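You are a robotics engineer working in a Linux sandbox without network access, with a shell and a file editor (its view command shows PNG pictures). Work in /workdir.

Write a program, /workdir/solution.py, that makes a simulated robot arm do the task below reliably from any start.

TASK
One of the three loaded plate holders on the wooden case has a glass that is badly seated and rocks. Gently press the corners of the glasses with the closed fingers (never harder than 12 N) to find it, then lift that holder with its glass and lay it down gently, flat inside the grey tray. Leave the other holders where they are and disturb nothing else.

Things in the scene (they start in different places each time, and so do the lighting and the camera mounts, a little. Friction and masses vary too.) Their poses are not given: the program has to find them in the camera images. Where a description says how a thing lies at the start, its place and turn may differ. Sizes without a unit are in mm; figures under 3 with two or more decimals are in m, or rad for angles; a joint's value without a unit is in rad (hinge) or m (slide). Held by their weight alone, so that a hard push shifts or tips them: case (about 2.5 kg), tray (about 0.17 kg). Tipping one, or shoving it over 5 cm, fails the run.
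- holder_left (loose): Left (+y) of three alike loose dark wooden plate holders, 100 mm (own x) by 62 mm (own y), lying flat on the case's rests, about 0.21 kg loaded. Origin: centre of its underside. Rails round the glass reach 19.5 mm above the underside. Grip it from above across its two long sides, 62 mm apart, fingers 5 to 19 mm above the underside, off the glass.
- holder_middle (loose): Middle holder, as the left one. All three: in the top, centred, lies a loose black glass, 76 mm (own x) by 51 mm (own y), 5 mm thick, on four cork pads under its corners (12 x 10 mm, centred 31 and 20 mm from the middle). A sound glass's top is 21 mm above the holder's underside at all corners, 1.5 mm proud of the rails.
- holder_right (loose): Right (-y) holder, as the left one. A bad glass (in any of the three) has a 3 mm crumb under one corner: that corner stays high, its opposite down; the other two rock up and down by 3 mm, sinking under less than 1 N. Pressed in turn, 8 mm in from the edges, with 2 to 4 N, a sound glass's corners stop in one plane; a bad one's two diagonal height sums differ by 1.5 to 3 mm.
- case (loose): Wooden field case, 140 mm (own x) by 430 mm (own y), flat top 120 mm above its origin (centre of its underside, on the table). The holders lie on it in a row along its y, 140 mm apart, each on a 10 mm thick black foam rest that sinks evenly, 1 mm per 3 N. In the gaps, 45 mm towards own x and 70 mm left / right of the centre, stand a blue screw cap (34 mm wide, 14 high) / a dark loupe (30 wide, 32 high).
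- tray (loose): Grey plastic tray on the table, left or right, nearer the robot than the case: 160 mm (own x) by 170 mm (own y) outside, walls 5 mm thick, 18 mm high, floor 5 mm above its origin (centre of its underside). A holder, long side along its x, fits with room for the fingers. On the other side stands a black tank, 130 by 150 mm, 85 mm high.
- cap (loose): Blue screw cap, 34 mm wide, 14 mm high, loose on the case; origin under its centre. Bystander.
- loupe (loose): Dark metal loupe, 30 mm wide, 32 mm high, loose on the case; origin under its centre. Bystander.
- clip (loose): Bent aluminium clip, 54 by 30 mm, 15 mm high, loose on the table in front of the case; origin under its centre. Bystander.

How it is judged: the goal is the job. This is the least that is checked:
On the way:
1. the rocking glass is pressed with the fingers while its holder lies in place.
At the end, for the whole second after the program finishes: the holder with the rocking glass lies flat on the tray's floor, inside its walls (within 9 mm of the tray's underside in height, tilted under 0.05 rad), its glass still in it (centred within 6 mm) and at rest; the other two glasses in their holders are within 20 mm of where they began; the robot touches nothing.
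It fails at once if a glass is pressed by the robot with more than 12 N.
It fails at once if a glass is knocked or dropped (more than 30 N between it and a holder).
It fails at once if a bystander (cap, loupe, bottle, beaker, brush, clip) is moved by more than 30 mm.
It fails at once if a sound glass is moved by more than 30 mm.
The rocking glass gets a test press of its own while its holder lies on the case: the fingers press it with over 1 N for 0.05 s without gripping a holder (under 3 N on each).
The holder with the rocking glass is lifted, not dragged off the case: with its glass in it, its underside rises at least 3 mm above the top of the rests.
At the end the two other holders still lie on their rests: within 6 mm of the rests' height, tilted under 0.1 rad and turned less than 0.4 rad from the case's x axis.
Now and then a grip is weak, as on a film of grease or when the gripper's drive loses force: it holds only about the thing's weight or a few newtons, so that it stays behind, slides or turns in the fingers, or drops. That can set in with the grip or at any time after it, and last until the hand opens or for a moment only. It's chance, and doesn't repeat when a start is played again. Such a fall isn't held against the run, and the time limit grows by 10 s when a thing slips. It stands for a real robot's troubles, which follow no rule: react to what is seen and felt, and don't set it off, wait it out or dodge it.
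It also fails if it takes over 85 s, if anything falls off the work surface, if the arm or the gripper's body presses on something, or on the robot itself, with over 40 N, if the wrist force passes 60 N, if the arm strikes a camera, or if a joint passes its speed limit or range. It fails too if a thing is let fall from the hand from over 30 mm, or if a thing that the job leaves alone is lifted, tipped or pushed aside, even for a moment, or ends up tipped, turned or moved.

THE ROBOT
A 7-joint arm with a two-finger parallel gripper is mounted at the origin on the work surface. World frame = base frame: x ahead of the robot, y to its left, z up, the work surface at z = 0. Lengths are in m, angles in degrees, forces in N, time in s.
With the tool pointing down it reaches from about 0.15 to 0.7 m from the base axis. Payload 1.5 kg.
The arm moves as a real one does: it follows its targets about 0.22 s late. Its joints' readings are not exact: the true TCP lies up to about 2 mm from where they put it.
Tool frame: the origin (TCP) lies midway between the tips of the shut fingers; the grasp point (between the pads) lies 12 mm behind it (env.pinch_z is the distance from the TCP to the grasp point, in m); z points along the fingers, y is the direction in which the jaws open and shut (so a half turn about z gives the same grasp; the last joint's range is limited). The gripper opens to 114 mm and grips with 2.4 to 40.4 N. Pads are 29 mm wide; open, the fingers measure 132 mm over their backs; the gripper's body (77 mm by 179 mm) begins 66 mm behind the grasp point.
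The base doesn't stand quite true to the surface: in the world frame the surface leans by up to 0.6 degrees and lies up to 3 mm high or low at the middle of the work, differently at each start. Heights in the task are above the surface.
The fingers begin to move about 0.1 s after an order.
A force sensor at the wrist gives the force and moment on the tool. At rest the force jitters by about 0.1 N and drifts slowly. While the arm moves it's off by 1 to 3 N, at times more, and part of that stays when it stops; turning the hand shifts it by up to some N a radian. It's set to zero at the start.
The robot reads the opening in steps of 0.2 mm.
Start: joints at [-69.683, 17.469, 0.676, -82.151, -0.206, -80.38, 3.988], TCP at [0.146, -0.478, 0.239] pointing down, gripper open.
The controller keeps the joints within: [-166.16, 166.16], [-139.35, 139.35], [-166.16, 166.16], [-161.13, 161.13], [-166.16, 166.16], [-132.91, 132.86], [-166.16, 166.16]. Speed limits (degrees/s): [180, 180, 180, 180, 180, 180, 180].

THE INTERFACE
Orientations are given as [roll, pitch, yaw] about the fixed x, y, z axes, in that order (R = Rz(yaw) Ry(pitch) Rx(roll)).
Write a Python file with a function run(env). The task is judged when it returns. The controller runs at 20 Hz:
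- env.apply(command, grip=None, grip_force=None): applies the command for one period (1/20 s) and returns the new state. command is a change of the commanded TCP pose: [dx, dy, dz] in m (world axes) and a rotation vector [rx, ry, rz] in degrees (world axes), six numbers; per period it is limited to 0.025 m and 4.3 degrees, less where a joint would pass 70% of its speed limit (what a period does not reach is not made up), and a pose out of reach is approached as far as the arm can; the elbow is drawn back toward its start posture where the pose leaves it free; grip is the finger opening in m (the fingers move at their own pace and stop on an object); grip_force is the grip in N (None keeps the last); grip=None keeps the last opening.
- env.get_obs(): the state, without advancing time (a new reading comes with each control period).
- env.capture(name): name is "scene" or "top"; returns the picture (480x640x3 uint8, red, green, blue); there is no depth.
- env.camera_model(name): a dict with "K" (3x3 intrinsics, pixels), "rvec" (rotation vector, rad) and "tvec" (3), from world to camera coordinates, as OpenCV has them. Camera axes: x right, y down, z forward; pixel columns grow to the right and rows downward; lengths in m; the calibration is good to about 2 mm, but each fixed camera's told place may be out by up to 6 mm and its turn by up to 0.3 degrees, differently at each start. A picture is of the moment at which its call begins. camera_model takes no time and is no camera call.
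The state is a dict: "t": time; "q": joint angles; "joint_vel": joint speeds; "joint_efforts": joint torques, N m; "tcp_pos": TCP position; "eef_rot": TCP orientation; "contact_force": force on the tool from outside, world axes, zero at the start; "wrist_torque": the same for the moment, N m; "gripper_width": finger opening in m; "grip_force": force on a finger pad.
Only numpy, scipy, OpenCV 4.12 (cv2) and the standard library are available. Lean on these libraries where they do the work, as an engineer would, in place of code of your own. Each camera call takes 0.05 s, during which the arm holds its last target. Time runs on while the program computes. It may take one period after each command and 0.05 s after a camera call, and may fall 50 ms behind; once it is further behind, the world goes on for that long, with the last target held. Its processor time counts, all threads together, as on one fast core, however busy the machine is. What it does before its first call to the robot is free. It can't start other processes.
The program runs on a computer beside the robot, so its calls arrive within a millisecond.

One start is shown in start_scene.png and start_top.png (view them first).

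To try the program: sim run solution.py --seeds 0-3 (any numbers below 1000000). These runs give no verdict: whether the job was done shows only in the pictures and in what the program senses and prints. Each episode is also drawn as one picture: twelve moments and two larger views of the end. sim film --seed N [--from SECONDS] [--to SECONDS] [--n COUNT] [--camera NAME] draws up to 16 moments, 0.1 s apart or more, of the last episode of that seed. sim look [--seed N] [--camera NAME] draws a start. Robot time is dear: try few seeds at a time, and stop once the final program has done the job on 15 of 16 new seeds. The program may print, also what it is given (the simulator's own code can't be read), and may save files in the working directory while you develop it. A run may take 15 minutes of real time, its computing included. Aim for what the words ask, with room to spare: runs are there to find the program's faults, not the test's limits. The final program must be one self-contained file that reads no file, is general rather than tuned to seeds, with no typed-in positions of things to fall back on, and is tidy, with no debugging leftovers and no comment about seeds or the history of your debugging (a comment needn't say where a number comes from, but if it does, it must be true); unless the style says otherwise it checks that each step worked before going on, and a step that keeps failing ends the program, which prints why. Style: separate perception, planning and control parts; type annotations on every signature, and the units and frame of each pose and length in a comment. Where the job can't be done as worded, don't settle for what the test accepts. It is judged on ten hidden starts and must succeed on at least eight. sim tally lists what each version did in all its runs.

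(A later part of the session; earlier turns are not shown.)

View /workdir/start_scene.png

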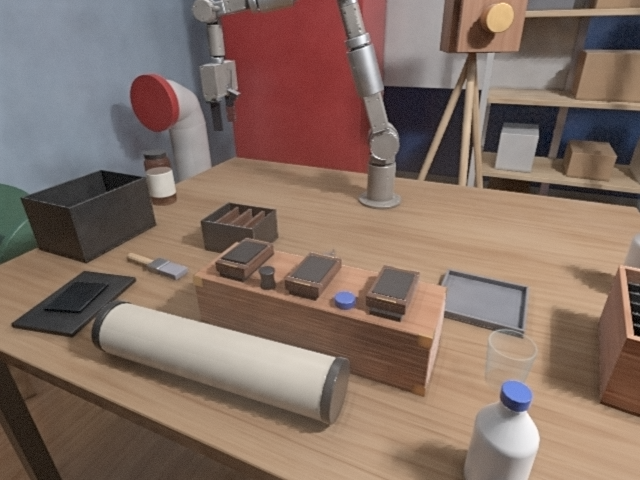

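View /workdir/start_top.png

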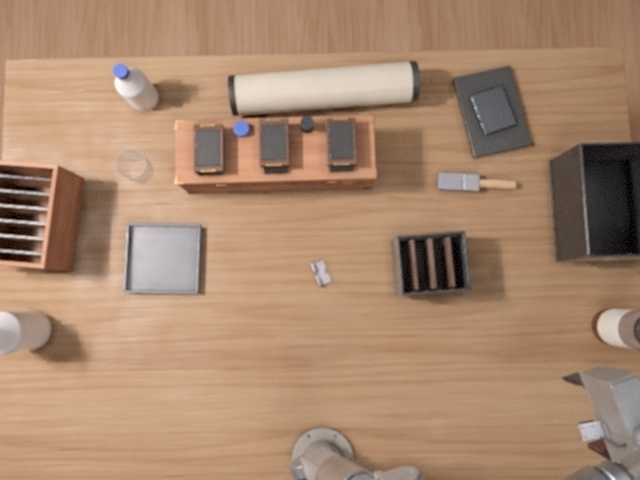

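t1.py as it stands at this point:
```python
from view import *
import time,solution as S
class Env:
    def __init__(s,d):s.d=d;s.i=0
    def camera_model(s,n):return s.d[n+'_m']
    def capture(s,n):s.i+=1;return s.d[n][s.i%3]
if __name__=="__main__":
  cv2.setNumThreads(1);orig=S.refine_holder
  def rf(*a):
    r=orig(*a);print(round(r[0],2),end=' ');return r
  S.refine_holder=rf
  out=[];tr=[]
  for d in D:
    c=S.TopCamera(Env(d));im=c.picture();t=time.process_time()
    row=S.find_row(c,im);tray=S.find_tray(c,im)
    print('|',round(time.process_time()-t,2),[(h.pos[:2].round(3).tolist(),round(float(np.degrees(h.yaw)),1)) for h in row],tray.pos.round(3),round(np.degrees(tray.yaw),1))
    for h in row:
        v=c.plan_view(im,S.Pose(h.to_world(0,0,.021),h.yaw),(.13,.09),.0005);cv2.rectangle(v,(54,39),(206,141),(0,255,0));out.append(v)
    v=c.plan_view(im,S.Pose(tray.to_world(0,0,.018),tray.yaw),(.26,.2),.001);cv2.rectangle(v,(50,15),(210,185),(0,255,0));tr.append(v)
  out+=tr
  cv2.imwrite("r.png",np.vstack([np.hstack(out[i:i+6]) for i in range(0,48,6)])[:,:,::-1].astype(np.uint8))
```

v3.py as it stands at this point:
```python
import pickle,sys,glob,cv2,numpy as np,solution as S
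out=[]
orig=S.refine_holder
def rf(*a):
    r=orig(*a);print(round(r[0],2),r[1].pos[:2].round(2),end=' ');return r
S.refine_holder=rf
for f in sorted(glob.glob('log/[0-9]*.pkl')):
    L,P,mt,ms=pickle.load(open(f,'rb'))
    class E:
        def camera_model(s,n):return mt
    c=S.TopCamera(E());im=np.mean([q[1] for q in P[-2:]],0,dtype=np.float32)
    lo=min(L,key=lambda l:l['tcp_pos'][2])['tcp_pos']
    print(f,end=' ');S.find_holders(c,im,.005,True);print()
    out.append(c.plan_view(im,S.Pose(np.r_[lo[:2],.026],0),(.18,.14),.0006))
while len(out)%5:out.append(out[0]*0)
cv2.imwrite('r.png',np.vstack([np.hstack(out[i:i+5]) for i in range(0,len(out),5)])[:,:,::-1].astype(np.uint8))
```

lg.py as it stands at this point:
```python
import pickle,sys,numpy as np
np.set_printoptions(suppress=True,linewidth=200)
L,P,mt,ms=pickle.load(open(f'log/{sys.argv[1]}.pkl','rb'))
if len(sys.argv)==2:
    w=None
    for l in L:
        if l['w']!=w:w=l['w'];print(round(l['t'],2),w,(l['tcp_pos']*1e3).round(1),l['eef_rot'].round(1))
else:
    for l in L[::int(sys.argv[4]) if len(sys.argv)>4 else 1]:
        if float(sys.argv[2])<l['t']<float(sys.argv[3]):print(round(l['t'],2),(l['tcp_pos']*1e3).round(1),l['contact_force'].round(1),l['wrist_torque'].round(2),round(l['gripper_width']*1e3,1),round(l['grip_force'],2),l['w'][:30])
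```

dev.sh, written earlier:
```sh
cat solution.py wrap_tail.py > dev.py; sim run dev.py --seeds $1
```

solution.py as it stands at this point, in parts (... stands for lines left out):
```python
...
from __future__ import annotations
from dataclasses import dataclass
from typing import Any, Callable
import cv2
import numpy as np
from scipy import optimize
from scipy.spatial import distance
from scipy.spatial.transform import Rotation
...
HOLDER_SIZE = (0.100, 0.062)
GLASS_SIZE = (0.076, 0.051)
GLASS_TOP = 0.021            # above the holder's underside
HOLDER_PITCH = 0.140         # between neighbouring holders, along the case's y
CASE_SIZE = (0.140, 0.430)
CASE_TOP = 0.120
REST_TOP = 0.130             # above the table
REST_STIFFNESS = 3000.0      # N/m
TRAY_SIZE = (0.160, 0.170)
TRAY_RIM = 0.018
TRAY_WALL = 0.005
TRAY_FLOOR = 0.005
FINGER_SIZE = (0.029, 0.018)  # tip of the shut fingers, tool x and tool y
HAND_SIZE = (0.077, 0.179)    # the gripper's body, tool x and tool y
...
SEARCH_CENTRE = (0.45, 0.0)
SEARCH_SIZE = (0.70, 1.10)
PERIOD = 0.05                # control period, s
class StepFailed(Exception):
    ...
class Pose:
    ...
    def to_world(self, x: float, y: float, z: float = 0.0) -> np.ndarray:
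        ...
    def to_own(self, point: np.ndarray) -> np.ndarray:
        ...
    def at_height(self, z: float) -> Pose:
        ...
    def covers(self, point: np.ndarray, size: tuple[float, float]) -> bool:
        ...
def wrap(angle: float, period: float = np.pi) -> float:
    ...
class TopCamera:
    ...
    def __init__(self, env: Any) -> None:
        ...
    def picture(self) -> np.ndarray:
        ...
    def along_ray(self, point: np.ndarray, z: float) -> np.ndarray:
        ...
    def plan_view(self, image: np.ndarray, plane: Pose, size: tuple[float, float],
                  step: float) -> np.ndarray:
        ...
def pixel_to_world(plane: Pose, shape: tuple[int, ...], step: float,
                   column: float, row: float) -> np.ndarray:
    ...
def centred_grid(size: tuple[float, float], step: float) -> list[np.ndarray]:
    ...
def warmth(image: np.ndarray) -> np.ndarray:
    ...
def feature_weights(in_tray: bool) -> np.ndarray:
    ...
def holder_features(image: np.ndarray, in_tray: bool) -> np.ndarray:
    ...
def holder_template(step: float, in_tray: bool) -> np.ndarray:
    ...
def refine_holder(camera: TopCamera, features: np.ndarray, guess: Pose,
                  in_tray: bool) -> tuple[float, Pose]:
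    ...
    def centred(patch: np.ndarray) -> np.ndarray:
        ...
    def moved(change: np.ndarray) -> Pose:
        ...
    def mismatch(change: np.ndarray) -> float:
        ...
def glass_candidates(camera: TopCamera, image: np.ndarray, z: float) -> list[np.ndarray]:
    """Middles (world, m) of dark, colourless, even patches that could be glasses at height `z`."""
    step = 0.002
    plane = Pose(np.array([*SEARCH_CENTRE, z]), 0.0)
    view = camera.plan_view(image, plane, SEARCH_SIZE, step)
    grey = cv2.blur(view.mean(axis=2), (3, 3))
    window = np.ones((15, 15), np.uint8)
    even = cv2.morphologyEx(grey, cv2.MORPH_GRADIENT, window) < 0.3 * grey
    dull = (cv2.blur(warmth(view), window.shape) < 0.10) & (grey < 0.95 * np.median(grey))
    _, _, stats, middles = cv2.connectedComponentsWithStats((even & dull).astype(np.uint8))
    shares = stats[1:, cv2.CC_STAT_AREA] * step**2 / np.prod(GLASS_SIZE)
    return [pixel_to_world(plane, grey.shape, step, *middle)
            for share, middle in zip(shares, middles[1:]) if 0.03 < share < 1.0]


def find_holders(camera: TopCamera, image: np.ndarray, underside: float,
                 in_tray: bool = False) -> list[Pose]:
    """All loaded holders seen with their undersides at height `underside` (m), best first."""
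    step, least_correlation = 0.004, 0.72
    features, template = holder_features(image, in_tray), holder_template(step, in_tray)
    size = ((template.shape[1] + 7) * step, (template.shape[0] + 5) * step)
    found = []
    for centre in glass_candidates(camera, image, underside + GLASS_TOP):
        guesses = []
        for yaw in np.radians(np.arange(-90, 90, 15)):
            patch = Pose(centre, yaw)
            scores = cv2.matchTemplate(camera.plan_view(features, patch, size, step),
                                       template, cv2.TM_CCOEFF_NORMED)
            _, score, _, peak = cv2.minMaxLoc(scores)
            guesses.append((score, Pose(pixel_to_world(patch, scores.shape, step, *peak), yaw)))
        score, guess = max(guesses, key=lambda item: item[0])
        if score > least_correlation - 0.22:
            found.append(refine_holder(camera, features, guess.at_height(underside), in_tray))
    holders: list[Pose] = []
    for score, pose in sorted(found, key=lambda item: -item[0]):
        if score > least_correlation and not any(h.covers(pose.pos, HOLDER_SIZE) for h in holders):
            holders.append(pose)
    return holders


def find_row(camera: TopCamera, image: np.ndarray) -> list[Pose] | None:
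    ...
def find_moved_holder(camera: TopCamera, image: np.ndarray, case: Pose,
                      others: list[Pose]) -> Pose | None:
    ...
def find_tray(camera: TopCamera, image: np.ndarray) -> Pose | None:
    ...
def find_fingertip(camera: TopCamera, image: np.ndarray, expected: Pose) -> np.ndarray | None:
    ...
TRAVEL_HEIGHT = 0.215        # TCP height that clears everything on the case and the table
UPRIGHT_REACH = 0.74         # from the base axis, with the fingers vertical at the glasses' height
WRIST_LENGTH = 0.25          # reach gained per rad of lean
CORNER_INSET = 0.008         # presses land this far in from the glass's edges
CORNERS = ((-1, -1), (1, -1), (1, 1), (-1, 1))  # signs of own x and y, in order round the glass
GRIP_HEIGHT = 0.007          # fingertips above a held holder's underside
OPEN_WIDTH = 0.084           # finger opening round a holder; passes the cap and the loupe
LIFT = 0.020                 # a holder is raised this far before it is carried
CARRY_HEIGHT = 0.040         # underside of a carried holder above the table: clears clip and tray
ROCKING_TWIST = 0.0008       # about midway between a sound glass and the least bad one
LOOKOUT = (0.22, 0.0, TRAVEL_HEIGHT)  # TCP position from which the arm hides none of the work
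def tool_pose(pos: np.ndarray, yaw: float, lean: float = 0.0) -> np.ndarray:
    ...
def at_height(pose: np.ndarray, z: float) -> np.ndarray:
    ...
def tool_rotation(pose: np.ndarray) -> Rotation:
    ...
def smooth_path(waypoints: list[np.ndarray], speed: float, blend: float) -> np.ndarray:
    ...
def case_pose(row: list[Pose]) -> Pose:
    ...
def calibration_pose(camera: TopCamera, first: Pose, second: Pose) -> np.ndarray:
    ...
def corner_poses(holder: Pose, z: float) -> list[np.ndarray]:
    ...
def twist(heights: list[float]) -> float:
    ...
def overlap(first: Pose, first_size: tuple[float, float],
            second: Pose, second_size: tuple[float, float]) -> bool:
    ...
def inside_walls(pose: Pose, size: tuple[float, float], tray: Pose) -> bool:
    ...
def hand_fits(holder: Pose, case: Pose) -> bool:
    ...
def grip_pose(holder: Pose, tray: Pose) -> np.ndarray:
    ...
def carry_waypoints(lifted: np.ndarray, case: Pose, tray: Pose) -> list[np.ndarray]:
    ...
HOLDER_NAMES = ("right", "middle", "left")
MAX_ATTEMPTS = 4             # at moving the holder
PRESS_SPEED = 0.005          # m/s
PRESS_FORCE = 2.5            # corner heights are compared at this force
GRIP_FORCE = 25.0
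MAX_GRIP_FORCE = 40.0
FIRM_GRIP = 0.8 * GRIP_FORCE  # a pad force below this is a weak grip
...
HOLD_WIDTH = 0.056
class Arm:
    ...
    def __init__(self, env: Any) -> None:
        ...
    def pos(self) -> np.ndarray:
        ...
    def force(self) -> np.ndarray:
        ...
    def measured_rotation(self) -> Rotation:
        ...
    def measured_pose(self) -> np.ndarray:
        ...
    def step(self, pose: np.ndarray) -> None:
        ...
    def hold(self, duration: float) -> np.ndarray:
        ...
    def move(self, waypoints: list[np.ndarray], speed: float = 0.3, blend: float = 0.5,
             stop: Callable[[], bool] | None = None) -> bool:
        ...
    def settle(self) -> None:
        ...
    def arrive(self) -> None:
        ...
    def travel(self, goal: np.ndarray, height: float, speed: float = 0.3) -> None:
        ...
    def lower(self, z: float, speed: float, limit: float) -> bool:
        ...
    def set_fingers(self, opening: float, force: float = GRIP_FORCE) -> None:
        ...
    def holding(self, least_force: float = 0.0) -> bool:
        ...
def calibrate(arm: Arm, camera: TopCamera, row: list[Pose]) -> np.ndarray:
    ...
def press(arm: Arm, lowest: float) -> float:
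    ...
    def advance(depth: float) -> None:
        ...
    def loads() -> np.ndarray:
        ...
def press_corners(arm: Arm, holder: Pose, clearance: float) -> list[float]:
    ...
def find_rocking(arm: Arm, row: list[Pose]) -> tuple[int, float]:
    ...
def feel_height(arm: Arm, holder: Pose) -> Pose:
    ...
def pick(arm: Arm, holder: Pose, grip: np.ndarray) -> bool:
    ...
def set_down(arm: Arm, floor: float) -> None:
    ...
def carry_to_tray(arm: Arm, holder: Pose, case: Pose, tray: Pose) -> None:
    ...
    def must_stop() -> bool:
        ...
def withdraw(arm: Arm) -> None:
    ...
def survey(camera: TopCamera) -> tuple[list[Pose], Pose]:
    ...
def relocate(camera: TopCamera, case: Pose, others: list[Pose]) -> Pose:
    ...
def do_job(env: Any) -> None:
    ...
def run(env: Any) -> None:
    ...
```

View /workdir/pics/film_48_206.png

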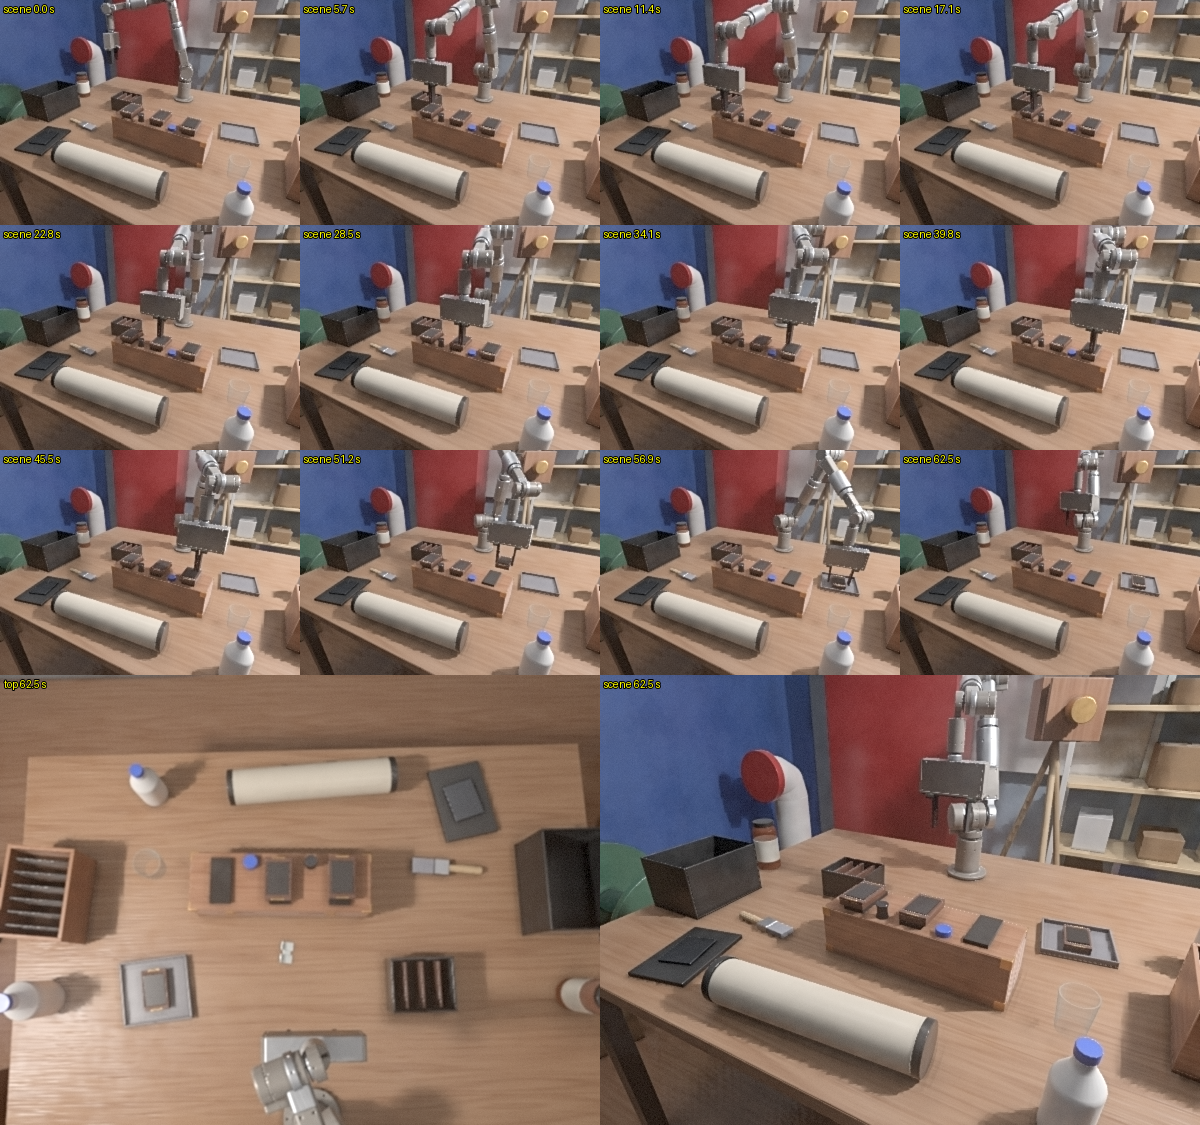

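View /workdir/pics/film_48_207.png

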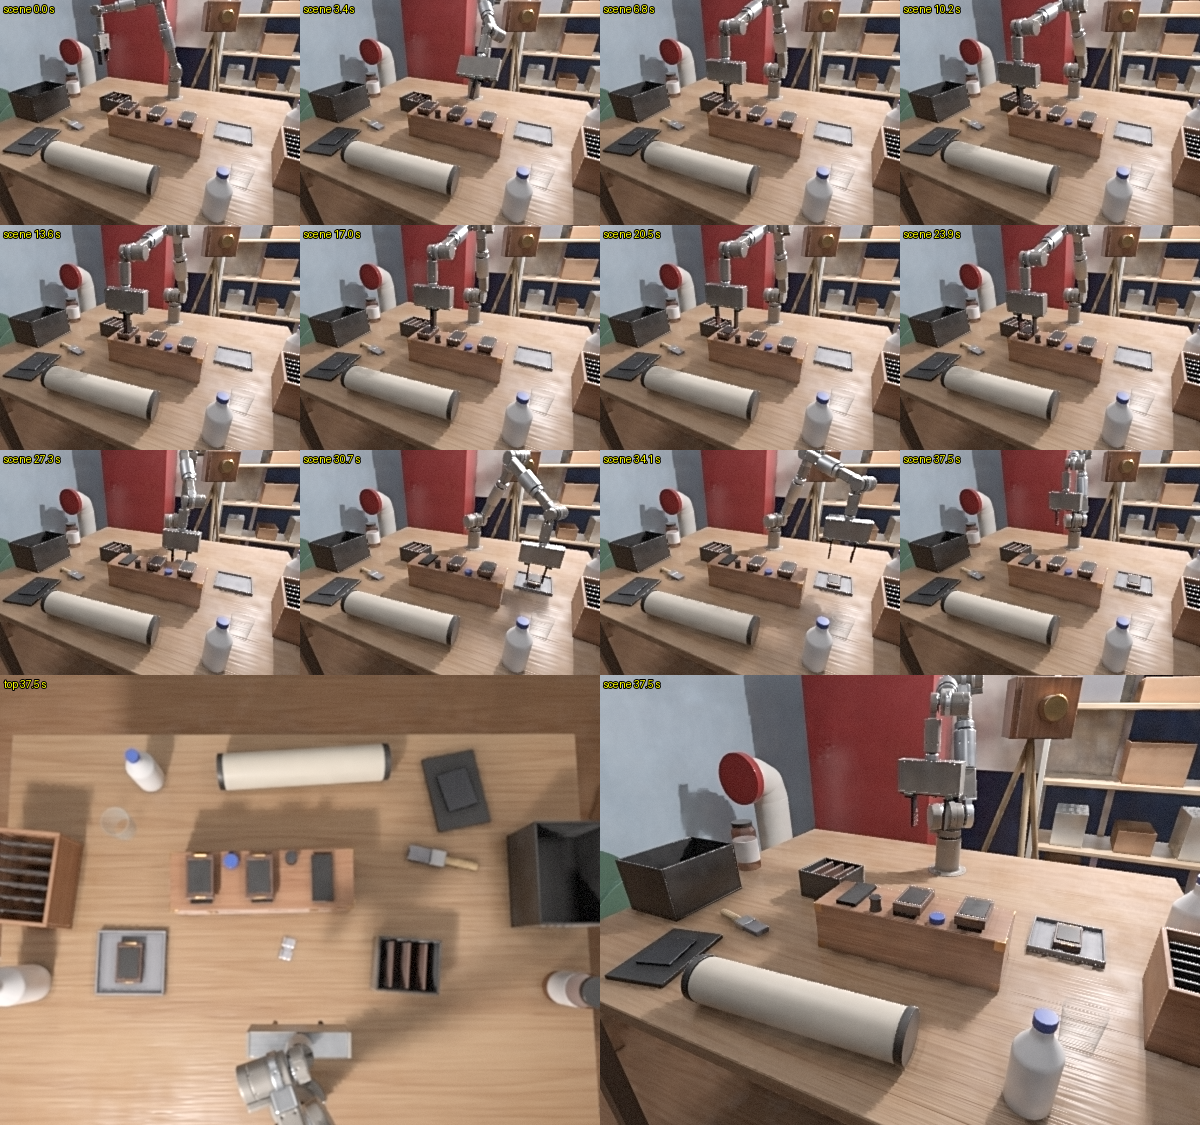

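```bash
cd /workdir; cat > grab2.py <<'E'
import pickle, time
def run(env):
    a=[env.capture("top") for _ in range(2)]
    pickle.dump({"top":a+a[:1],"top_m":env.camera_model("top")},open(f"/workdir/data/x_{time.time_ns()}.pkl","wb"))
E
sim run grab2.py --seeds 300-359 | grep -c ran; sh dev.sh 206 | tail -5; cat > t2.py <<'E'
from t1 import *
cv2.setNumThreads(1)
orig=S.refine_holder;sc=[]
def rf(*a):
    r=orig(*a);sc.append(round(r[0],2));return r
S.refine_holder=rf
out=[];T=[]
for i,d in enumerate(D):
    sc.clear();c=S.TopCamera(Env(d));im=c.picture();t=time.process_time()
    row=S.find_row(c,im);tray=S.find_tray(c,im);T.append(time.process_time()-t)
    s=sorted(sc)[::-1]
    if row is None or tray is None or s[2]<.88 or (len(s)>3 and s[3]>.65):
        print(i,s,row is None,tray is None);out.append(im)
    elif max(np.hypot(*h.pos[:2]) for h in row)>.715:print('far',i,[h.pos.round(3) for h in row])
print(len(D),max(T),np.mean(T))
while len(out)%3:out.append(out[0]*0)
if out:cv2.imwrite('r.png',np.vstack([np.hstack(out[i:i+3]) for i in range(0,len(out),3)])[:,:,::-1].astype(np.uint8))
E
python3 t2.py
```

```text
60
    the grip is weak: putting the holder back to grip it again
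    giving up: cannot see the holder lying face up with its glass in it
    log 294670
seed 206 drawn, picture: /workdir/pics/film_109_206.png
1 run
19 [np.float64(0.9), np.float64(0.9), np.float64(0.87)] False False
46 [np.float64(0.91), np.float64(0.87), np.float64(0.83)] False False
48 [np.float64(0.92), np.float64(0.92), np.float64(0.87)] False False
53 [np.float64(0.88), np.float64(0.88), np.float64(0.86)] False False
54 [np.float64(0.92), np.float64(0.9), np.float64(0.86)] False False
72 0.5071938019999997 0.34290554152777764
```

```bash
cd /workdir; python3 - <<'E'
s=open('solution.py').read()
def rep(a,b):
    global s
    assert a in s,a
    s=s.replace(a,b)
rep("Middles (world, m) of dark, colourless, even patches","Middles (world, m) of colourless, even patches")
a=s.index("    even = cv2.morphologyEx(grey");b=s.index("\n\ndef find_holders")
s=s[:a]+'''    warm = cv2.blur(warmth(view), (3, 3))
    even = cv2.morphologyEx(grey, cv2.MORPH_GRADIENT, window) < 0.3 * grey
    dull = cv2.blur(warm, window.shape) < 0.10
    # A glass is darker than the table, or, if it catches the light, still of one colour.
    dark = grey < 0.95 * np.median(grey)
    plain = cv2.morphologyEx(warm, cv2.MORPH_GRADIENT, window) < 0.03
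    points: list[np.ndarray] = []
    for mask in (even & dull & dark, even & dull & plain):
        _, _, stats, middles = cv2.connectedComponentsWithStats(mask.astype(np.uint8))
        shares = stats[1:, cv2.CC_STAT_AREA] * step**2 / np.prod(GLASS_SIZE)
        for share, middle in zip(shares, middles[1:]):
            point = pixel_to_world(plane, grey.shape, step, *middle)
            if 0.03 < share < 1.0 and all(np.linalg.norm(point - p) > 0.008 for p in points):
                points.append(point)
    return points
'''+s[b:]
open('solution.py','w').write(s)
E
python3 v3.py | cut -c1-100; python3 t2.py; python3 lg.py 294670 | tail -28
```

View /workdir/r.png

```text
log/027785.pkl 0.57 [ 0.29 -0.34] 
log/036542.pkl 0.87 [ 0.35 -0.38] 
log/036550.pkl 0.83 [ 0.34 -0.4 ] 
log/070047.pkl 0.9 [ 0.34 -0.35] 
log/086390.pkl 0.9 [ 0.48 -0.34] 
log/092575.pkl 0.82 [0.33 0.31] 
log/103130.pkl 0.89 [ 0.42 -0.3 ] 
log/151175.pkl 
log/162365.pkl 0.84 [0.39 0.31] 
log/163849.pkl 0.9 [ 0.36 -0.22] 0.9 [ 0.36 -0.22] 
log/194708.pkl 0.85 [0.44 0.27] 
log/204882.pkl 0.88 [ 0.4 -0.3] 
log/227631.pkl 0.85 [0.4  0.26] 
log/234127.pkl 0.78 [ 0.46 -0.26] 
log/242765.pkl 
log/251528.pkl 0.84 [0.37 0.24] 
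log/279204.pkl 0.82 [0.39 0.32] 
log/294670.pkl 0.79 [0.31 0.38] 
19 [np.float64(0.9), np.float64(0.9), np.float64(0.87), np.float64(0.53)] False False
46 [np.float64(0.91), np.float64(0.87), np.float64(0.83)] False False
48 [np.float64(0.92), np.float64(0.92), np.float64(0.87)] False False
53 [np.float64(0.88), np.float64(0.88), np.float64(0.86)] False False
54 [np.float64(0.92), np.float64(0.9), np.float64(0.86)] False False
72 0.6358817840000022 0.4181097437083333
46.67 move<lower<pick<do_job [577.1 197.8 164.2] [-180.    -0.    -1.6]
47.83 hold<settle<pick<do_job [577.4 197.  137.5] [180.    0.   -1.7]
48.02 settle<pick<do_job<run [577.4 197.3 135.7] [180.   -0.   -1.6]
48.12 hold<set_fingers<pick<do_job [577.3 197.5 135.4] [180.   -0.   -1.6]
48.58 move<pick<do_job<run [576.9 199.1 135.2] [-179.9   -0.    -1.8]
48.67 hold<lower<pick<do_job [576.9 199.1 135.3] [-180.    -0.    -1.8]
48.83 move<lower<pick<do_job [576.9 199.1 135.2] [-179.9   -0.    -1.8]
49.02 hold<pick<do_job<run [576.7 199.1 135.2] [-180.     0.    -1.6]
49.23 hold<set_fingers<pick<do_job [576.7 199.1 135.3] [-180.    -0.    -1.6]
49.77 hold<lower<pick<do_job [577.8 194.8 135.2] [179.9   0.   -1.6]
49.92 move<lower<pick<do_job [578.  194.7 135.2] [179.9   0.   -1.6]
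50.12 hold<settle<pick<do_job [578.  195.1 135.1] [180.   -0.   -1.7]
50.33 settle<pick<do_job<run [577.5 196.5 135.1] [180.    0.   -1.7]
50.58 hold<set_fingers<pick<do_job [577.2 197.5 135.1] [180.   -0.   -1.6]
51.02 move<pick<do_job<run [577.2 198.5 135.1] [-179.9   -0.    -1.7]
51.92 hold<pick<do_job<run [576.9 197.8 153. ] [180.    0.1  -1.6]
52.23 move<carry_to_tray<do_job<run [577.1 197.7 154.9] [180.    0.   -1.6]
54.92 hold<lower<set_down<carry_to_tray [317.8 382.   45.5] [-179.9   -0.     6.4]
55.08 move<lower<set_down<carry_to_tray [316.6 384.5  45.2] [-180.    -0.     6.5]
56.27 hold<set_down<carry_to_tray<do_job [316.4 385.2  21.9] [180.    0.    6.3]
56.48 hold<lower<set_down<carry_to_tray [316.5 385.2  20.5] [-180.    -0.     6.3]
56.62 move<lower<set_down<carry_to_tray [316.4 385.   20.2] [180.    0.    6.3]
58.48 lower<set_down<carry_to_tray<do_job [316.5 385.1   8.2] [180.    0.    6.3]
58.52 hold<lower<set_down<carry_to_tray [316.5 385.1   8.2] [180.    0.    6.3]
58.83 hold<set_fingers<set_down<carry_to_tray [316.5 385.1   8.2] [-180.    -0.     6.3]
59.38 hold<set_fingers<withdraw<do_job [315.9 384.2   8.3] [179.9   0.1   6.3]
59.48 move<withdraw<do_job<run [316.1 384.6   8.5] [180.    0.    6.3]
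62.12 hold<withdraw<do_job<run [223.7  10.2 219.1] [-179.5   -0.4    0.1]
```

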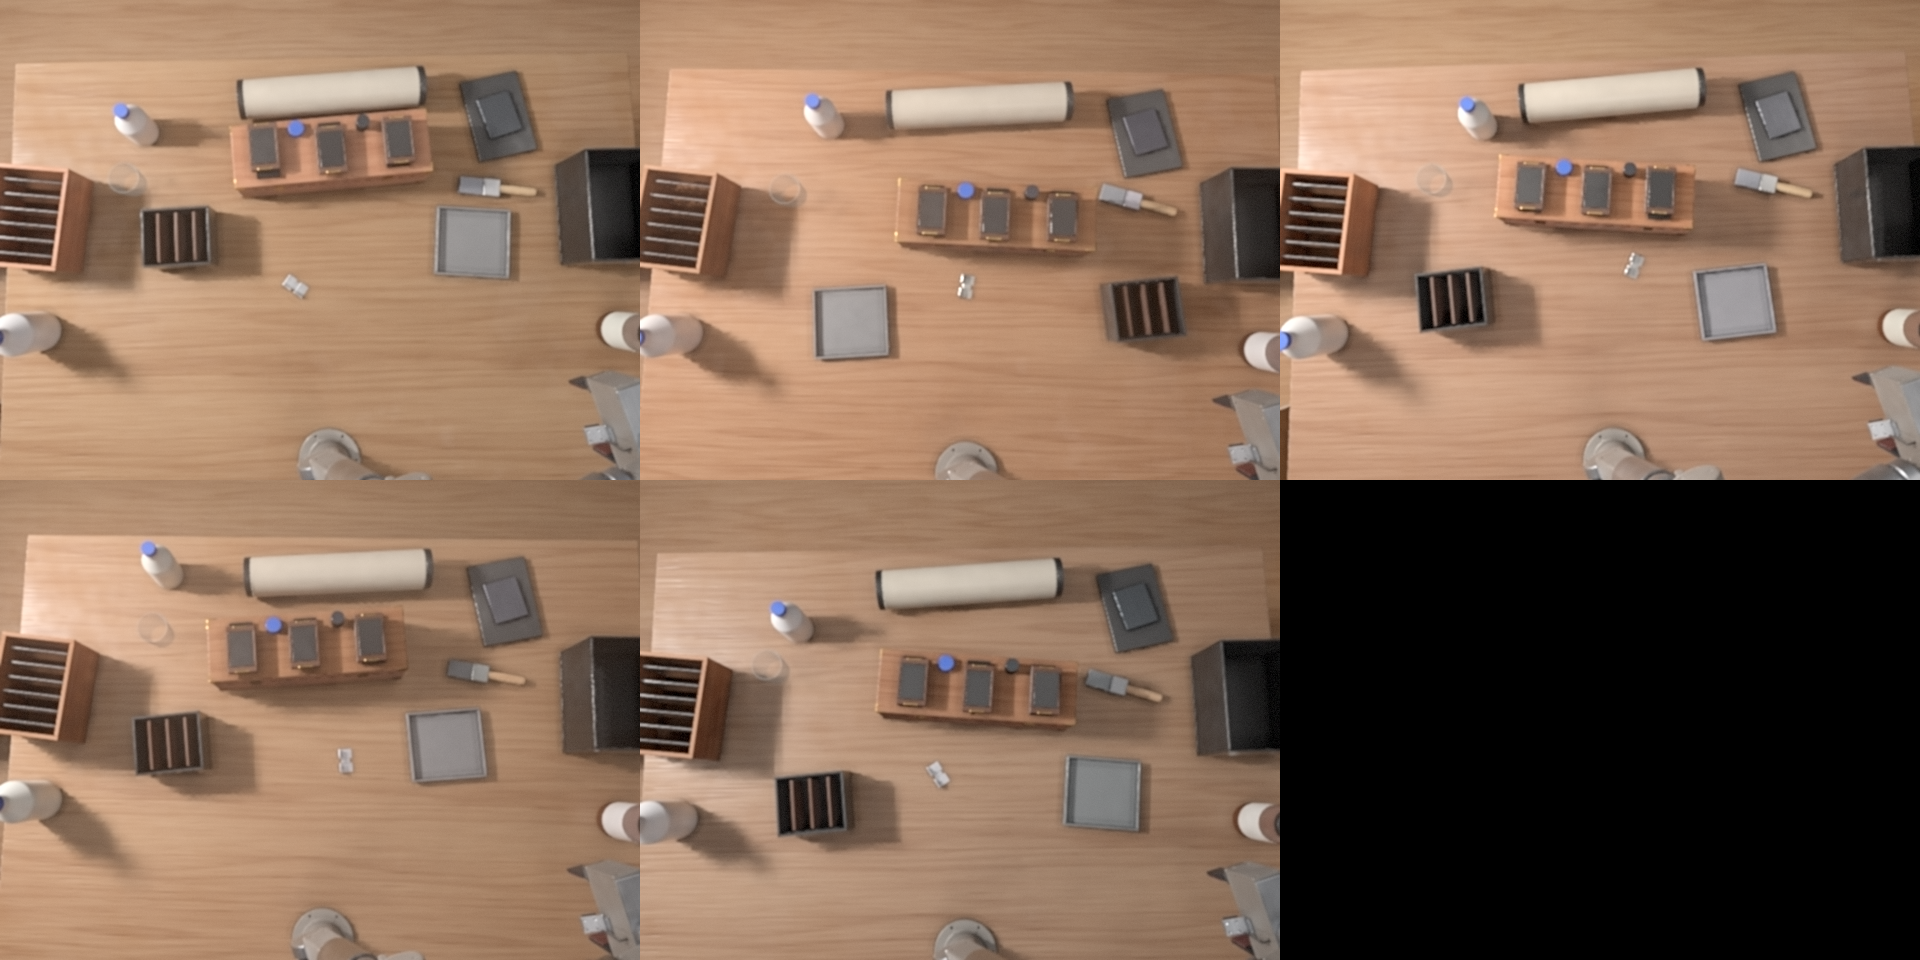

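```bash
cd /workdir; for r in 400-403 404-407 408-411 412-415; do sim run solution.py --seeds $r | grep -v -e drawn -e printed | sed 's/(forces smoothed.*limit)//'; done; ls pics | grep _4[01]
```

```text
seed 400: ran (48.09 s, 0.84 s of it while the program computed)
  peaks : {'wrist_N': 3.59, 'joint_speed': 0.32}
    right glass: diagonals differ by 0.03 mm
    middle glass: diagonals differ by 1.82 mm
    done: the middle holder lies in the tray
seed 401: ran (61.68 s, 0.73 s of it while the program computed)
  peaks : {'wrist_N': 3.44, 'joint_speed': 0.38}
    right glass: diagonals differ by 0.08 mm
    middle glass: diagonals differ by 0.03 mm
    left glass: diagonals differ by 1.92 mm
    done: the left holder lies in the tray
seed 402: ran (61.41 s, 0.56 s of it while the program computed)
  peaks : {'wrist_N': 3.06, 'joint_speed': 0.46}
    right glass: diagonals differ by 0.11 mm
    middle glass: diagonals differ by 0.20 mm
    left glass: diagonals differ by 1.94 mm
    done: the left holder lies in the tray
seed 403: ran (64.01 s, 0.76 s of it while the program computed)
  peaks : {'wrist_N': 3.69, 'joint_speed': 0.37}
    right glass: diagonals differ by 0.20 mm
    middle glass: diagonals differ by 0.00 mm
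    left glass: diagonals differ by 1.85 mm
    the holder has slid or turned in the fingers: letting it lie flat in a light grip
    done: the left holder lies in the tray
4 run
seed 404: ran (65.26 s, 0.96 s of it while the program computed)
  peaks : {'wrist_N': 4.17, 'joint_speed': 0.47}
    right glass: diagonals differ by 0.09 mm
    middle glass: diagonals differ by 0.05 mm
    left glass: diagonals differ by 2.01 mm
    done: the left holder lies in the tray
seed 405: ran (49.43 s, 0.42 s of it while the program computed)
  peaks : {'wrist_N': 3.61, 'joint_speed': 0.36}
    right glass: diagonals differ by 0.15 mm
    middle glass: diagonals differ by 1.69 mm
    done: the middle holder lies in the tray
seed 406: ran (61.46 s, 0.56 s of it while the program computed)
  peaks : {'wrist_N': 3.97, 'joint_speed': 0.35}
    right glass: diagonals differ by 0.07 mm
    middle glass: diagonals differ by 0.04 mm
    left glass: diagonals differ by 1.98 mm
    the holder has slid or turned in the fingers: letting it lie flat in a light grip
    done: the left holder lies in the tray
seed 407: ran (61.8 s, 0.6 s of it while the program computed)
  peaks : {'wrist_N': 3.36, 'joint_speed': 0.35}
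    right glass: diagonals differ by 0.02 mm
    middle glass: diagonals differ by 0.08 mm
    left glass: diagonals differ by 1.89 mm
    done: the left holder lies in the tray
4 run
seed 408: ran (61.13 s, 0.38 s of it while the program computed)
  peaks : {'wrist_N': 3.7, 'joint_speed': 0.41}
    right glass: diagonals differ by 0.14 mm
    middle glass: diagonals differ by 0.16 mm
    left glass: diagonals differ by 1.73 mm
    done: the left holder lies in the tray
seed 409: ran (49.65 s, 0.55 s of it while the program computed)
  peaks : {'wrist_N': 3.8, 'joint_speed': 0.38}
    right glass: diagonals differ by 0.03 mm
    middle glass: diagonals differ by 1.63 mm
    done: the middle holder lies in the tray
seed 410: ran (61.03 s, 0.63 s of it while the program computed)
  peaks : {'wrist_N': 4.02, 'joint_speed': 0.43}
    right glass: diagonals differ by 0.06 mm
    middle glass: diagonals differ by 0.03 mm
    left glass: diagonals differ by 1.94 mm
    done: the left holder lies in the tray
seed 411: ran (62.01 s, 0.51 s of it while the program computed)
  peaks : {'wrist_N': 3.18, 'joint_speed': 0.43}
    right glass: diagonals differ by 0.08 mm
    middle glass: diagonals differ by 0.10 mm
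    left glass: diagonals differ by 2.02 mm
    done: the left holder lies in the tray
4 run
seed 412: ran (61.53 s, 0.62 s of it while the program computed)
  peaks : {'wrist_N': 3.36, 'joint_speed': 0.49}
    right glass: diagonals differ by 0.01 mm
    middle glass: diagonals differ by 0.19 mm
    left glass: diagonals differ by 1.83 mm
    done: the left holder lies in the tray
seed 413: ran (35.98 s, 0.47 s of it while the program computed)
  peaks : {'wrist_N': 4.48, 'joint_speed': 0.44}
    right glass: diagonals differ by 1.97 mm
    done: the right holder lies in the tray
seed 414: ran (48.83 s, 0.68 s of it while the program computed)
  peaks : {'wrist_N': 3.34, 'joint_speed': 0.33}
    right glass: diagonals differ by 0.08 mm
    middle glass: diagonals differ by 1.89 mm
    done: the middle holder lies in the tray
seed 415: ran (49.38 s, 0.68 s of it while the program computed)
  peaks : {'wrist_N': 3.69, 'joint_speed': 0.42}
    right glass: diagonals differ by 0.02 mm
    middle glass: diagonals differ by 1.94 mm
    done: the middle holder lies in the tray
4 run
film_113_400.png
film_113_401.png
film_113_402.png
film_113_403.png
film_117_404.png
film_117_405.png
film_117_406.png
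film_117_407.png
film_121_408.png
film_121_409.png
film_121_410.png
film_121_411.png
film_125_412.png
film_125_413.png
film_125_414.png
film_125_415.png
film_40_105.png
```

```bash
cd /workdir; python3 - <<'E'
import cv2,glob,numpy as np
fs=sorted(glob.glob('pics/film_1[12]*_4[01]?.png'),key=lambda f:f[-7:])
t=[cv2.imread(f)[675+130:675+370,70:530] for f in fs]
for im,f in zip(t,fs):cv2.putText(im,f[-7:-4],(5,20),0,.7,(255,255,255),2)
cv2.imwrite('r.png',np.vstack([np.hstack(t[i:i+4]) for i in range(0,16,4)]))
E
sim film --seed 406 --from 53 --to 59 --n 12; sim tally | tail -30; grep -n -i -e seed -e debug -e "open(" solution.py
```

View /workdir/r.png

View /workdir/pics/film_113_403.png

```text
picture: /workdir/pics/part_0_406.png
versions 1-7: 25 runs
version 8, injA.py: 1 runs, on seeds 7; peak wrist force 17 N, highest fall 114 mm, largest shift of a thing to be left alone 39 mm
version 9, injB.py: 1 runs, on seeds 10; peak wrist force 3 N, highest fall 19 mm, largest shift of a thing to be left alone 0 mm
version 10, injA.py: 1 runs, on seeds 8; peak wrist force 18 N, highest fall 50 mm, largest shift of a thing to be left alone 0 mm
version 11, injC.py: 1 runs, on seeds 0; peak wrist force 7 N, highest fall 88 mm, largest shift of a thing to be left alone 0 mm
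version 12, dev.py: 8 runs, on seeds 100-107; peak wrist force 5 N, highest fall 1 mm, largest shift of a thing to be left alone 1 mm
version 13, injB.py: 1 runs, on seeds 104; peak wrist force 4 N, highest fall 1 mm, largest shift of a thing to be left alone 0 mm
version 14, injA.py: 1 runs, on seeds 101; peak wrist force 3 N, highest fall 1 mm, largest shift of a thing to be left alone 0 mm
version 15, injA.py: 1 runs, on seeds 105; peak wrist force 6 N, highest fall 1 mm, largest shift of a thing to be left alone 0 mm
version 16, solution.py: 8 runs, on seeds 200-207; peak wrist force 7 N, highest fall 1 mm, largest shift of a thing to be left alone 0 mm
version 17, grab2.py: 60 runs, on seeds 300-359; peak wrist force 1 N, highest fall 0 mm, largest shift of a thing to be left alone 0 mm
version 18, dev.py: 1 runs, on seeds 206; peak wrist force 3 N, highest fall 1 mm, largest shift of a thing to be left alone 0 mm
version 19, solution.py as it stands: 16 runs, on seeds 400-415; peak wrist force 4 N, highest fall 1 mm, largest shift of a thing to be left alone 1 mm
```

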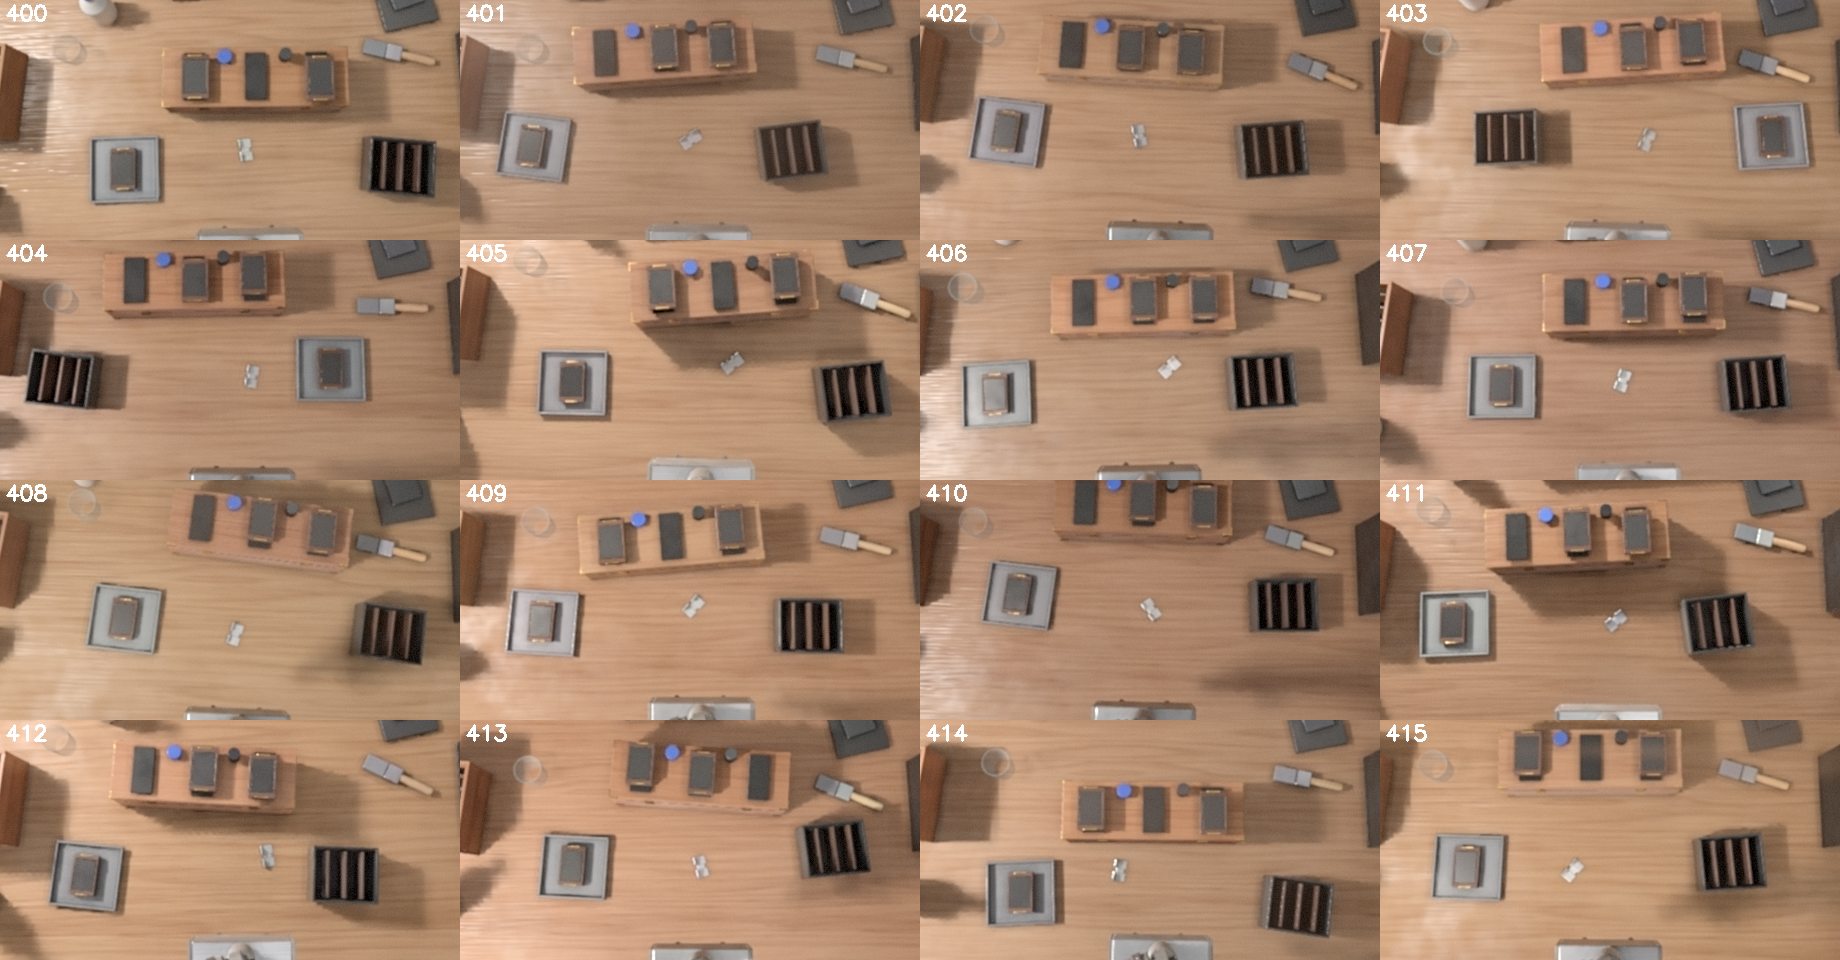

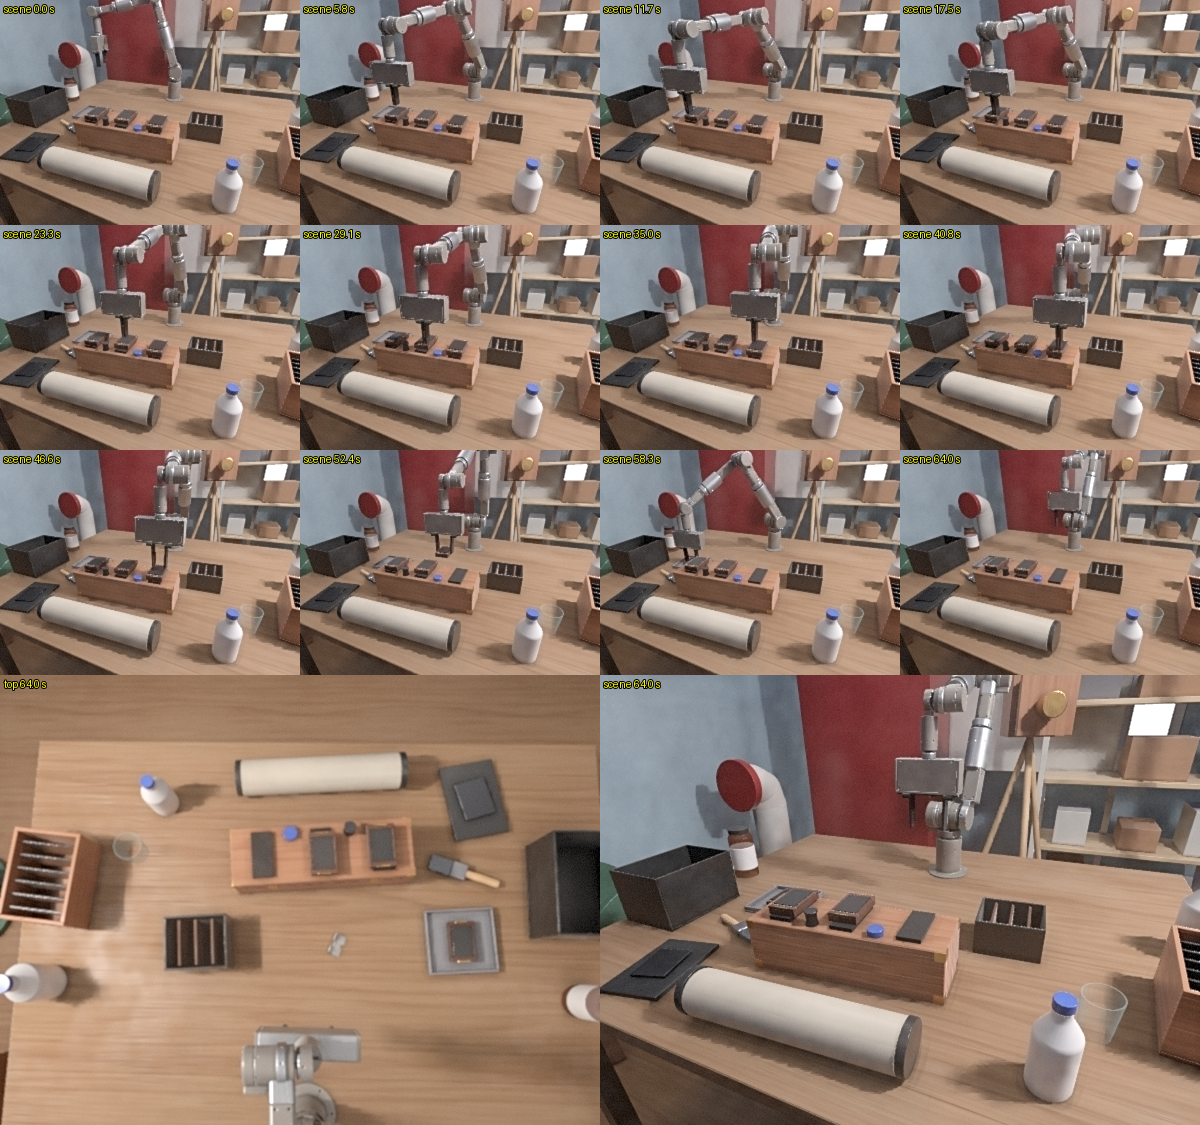

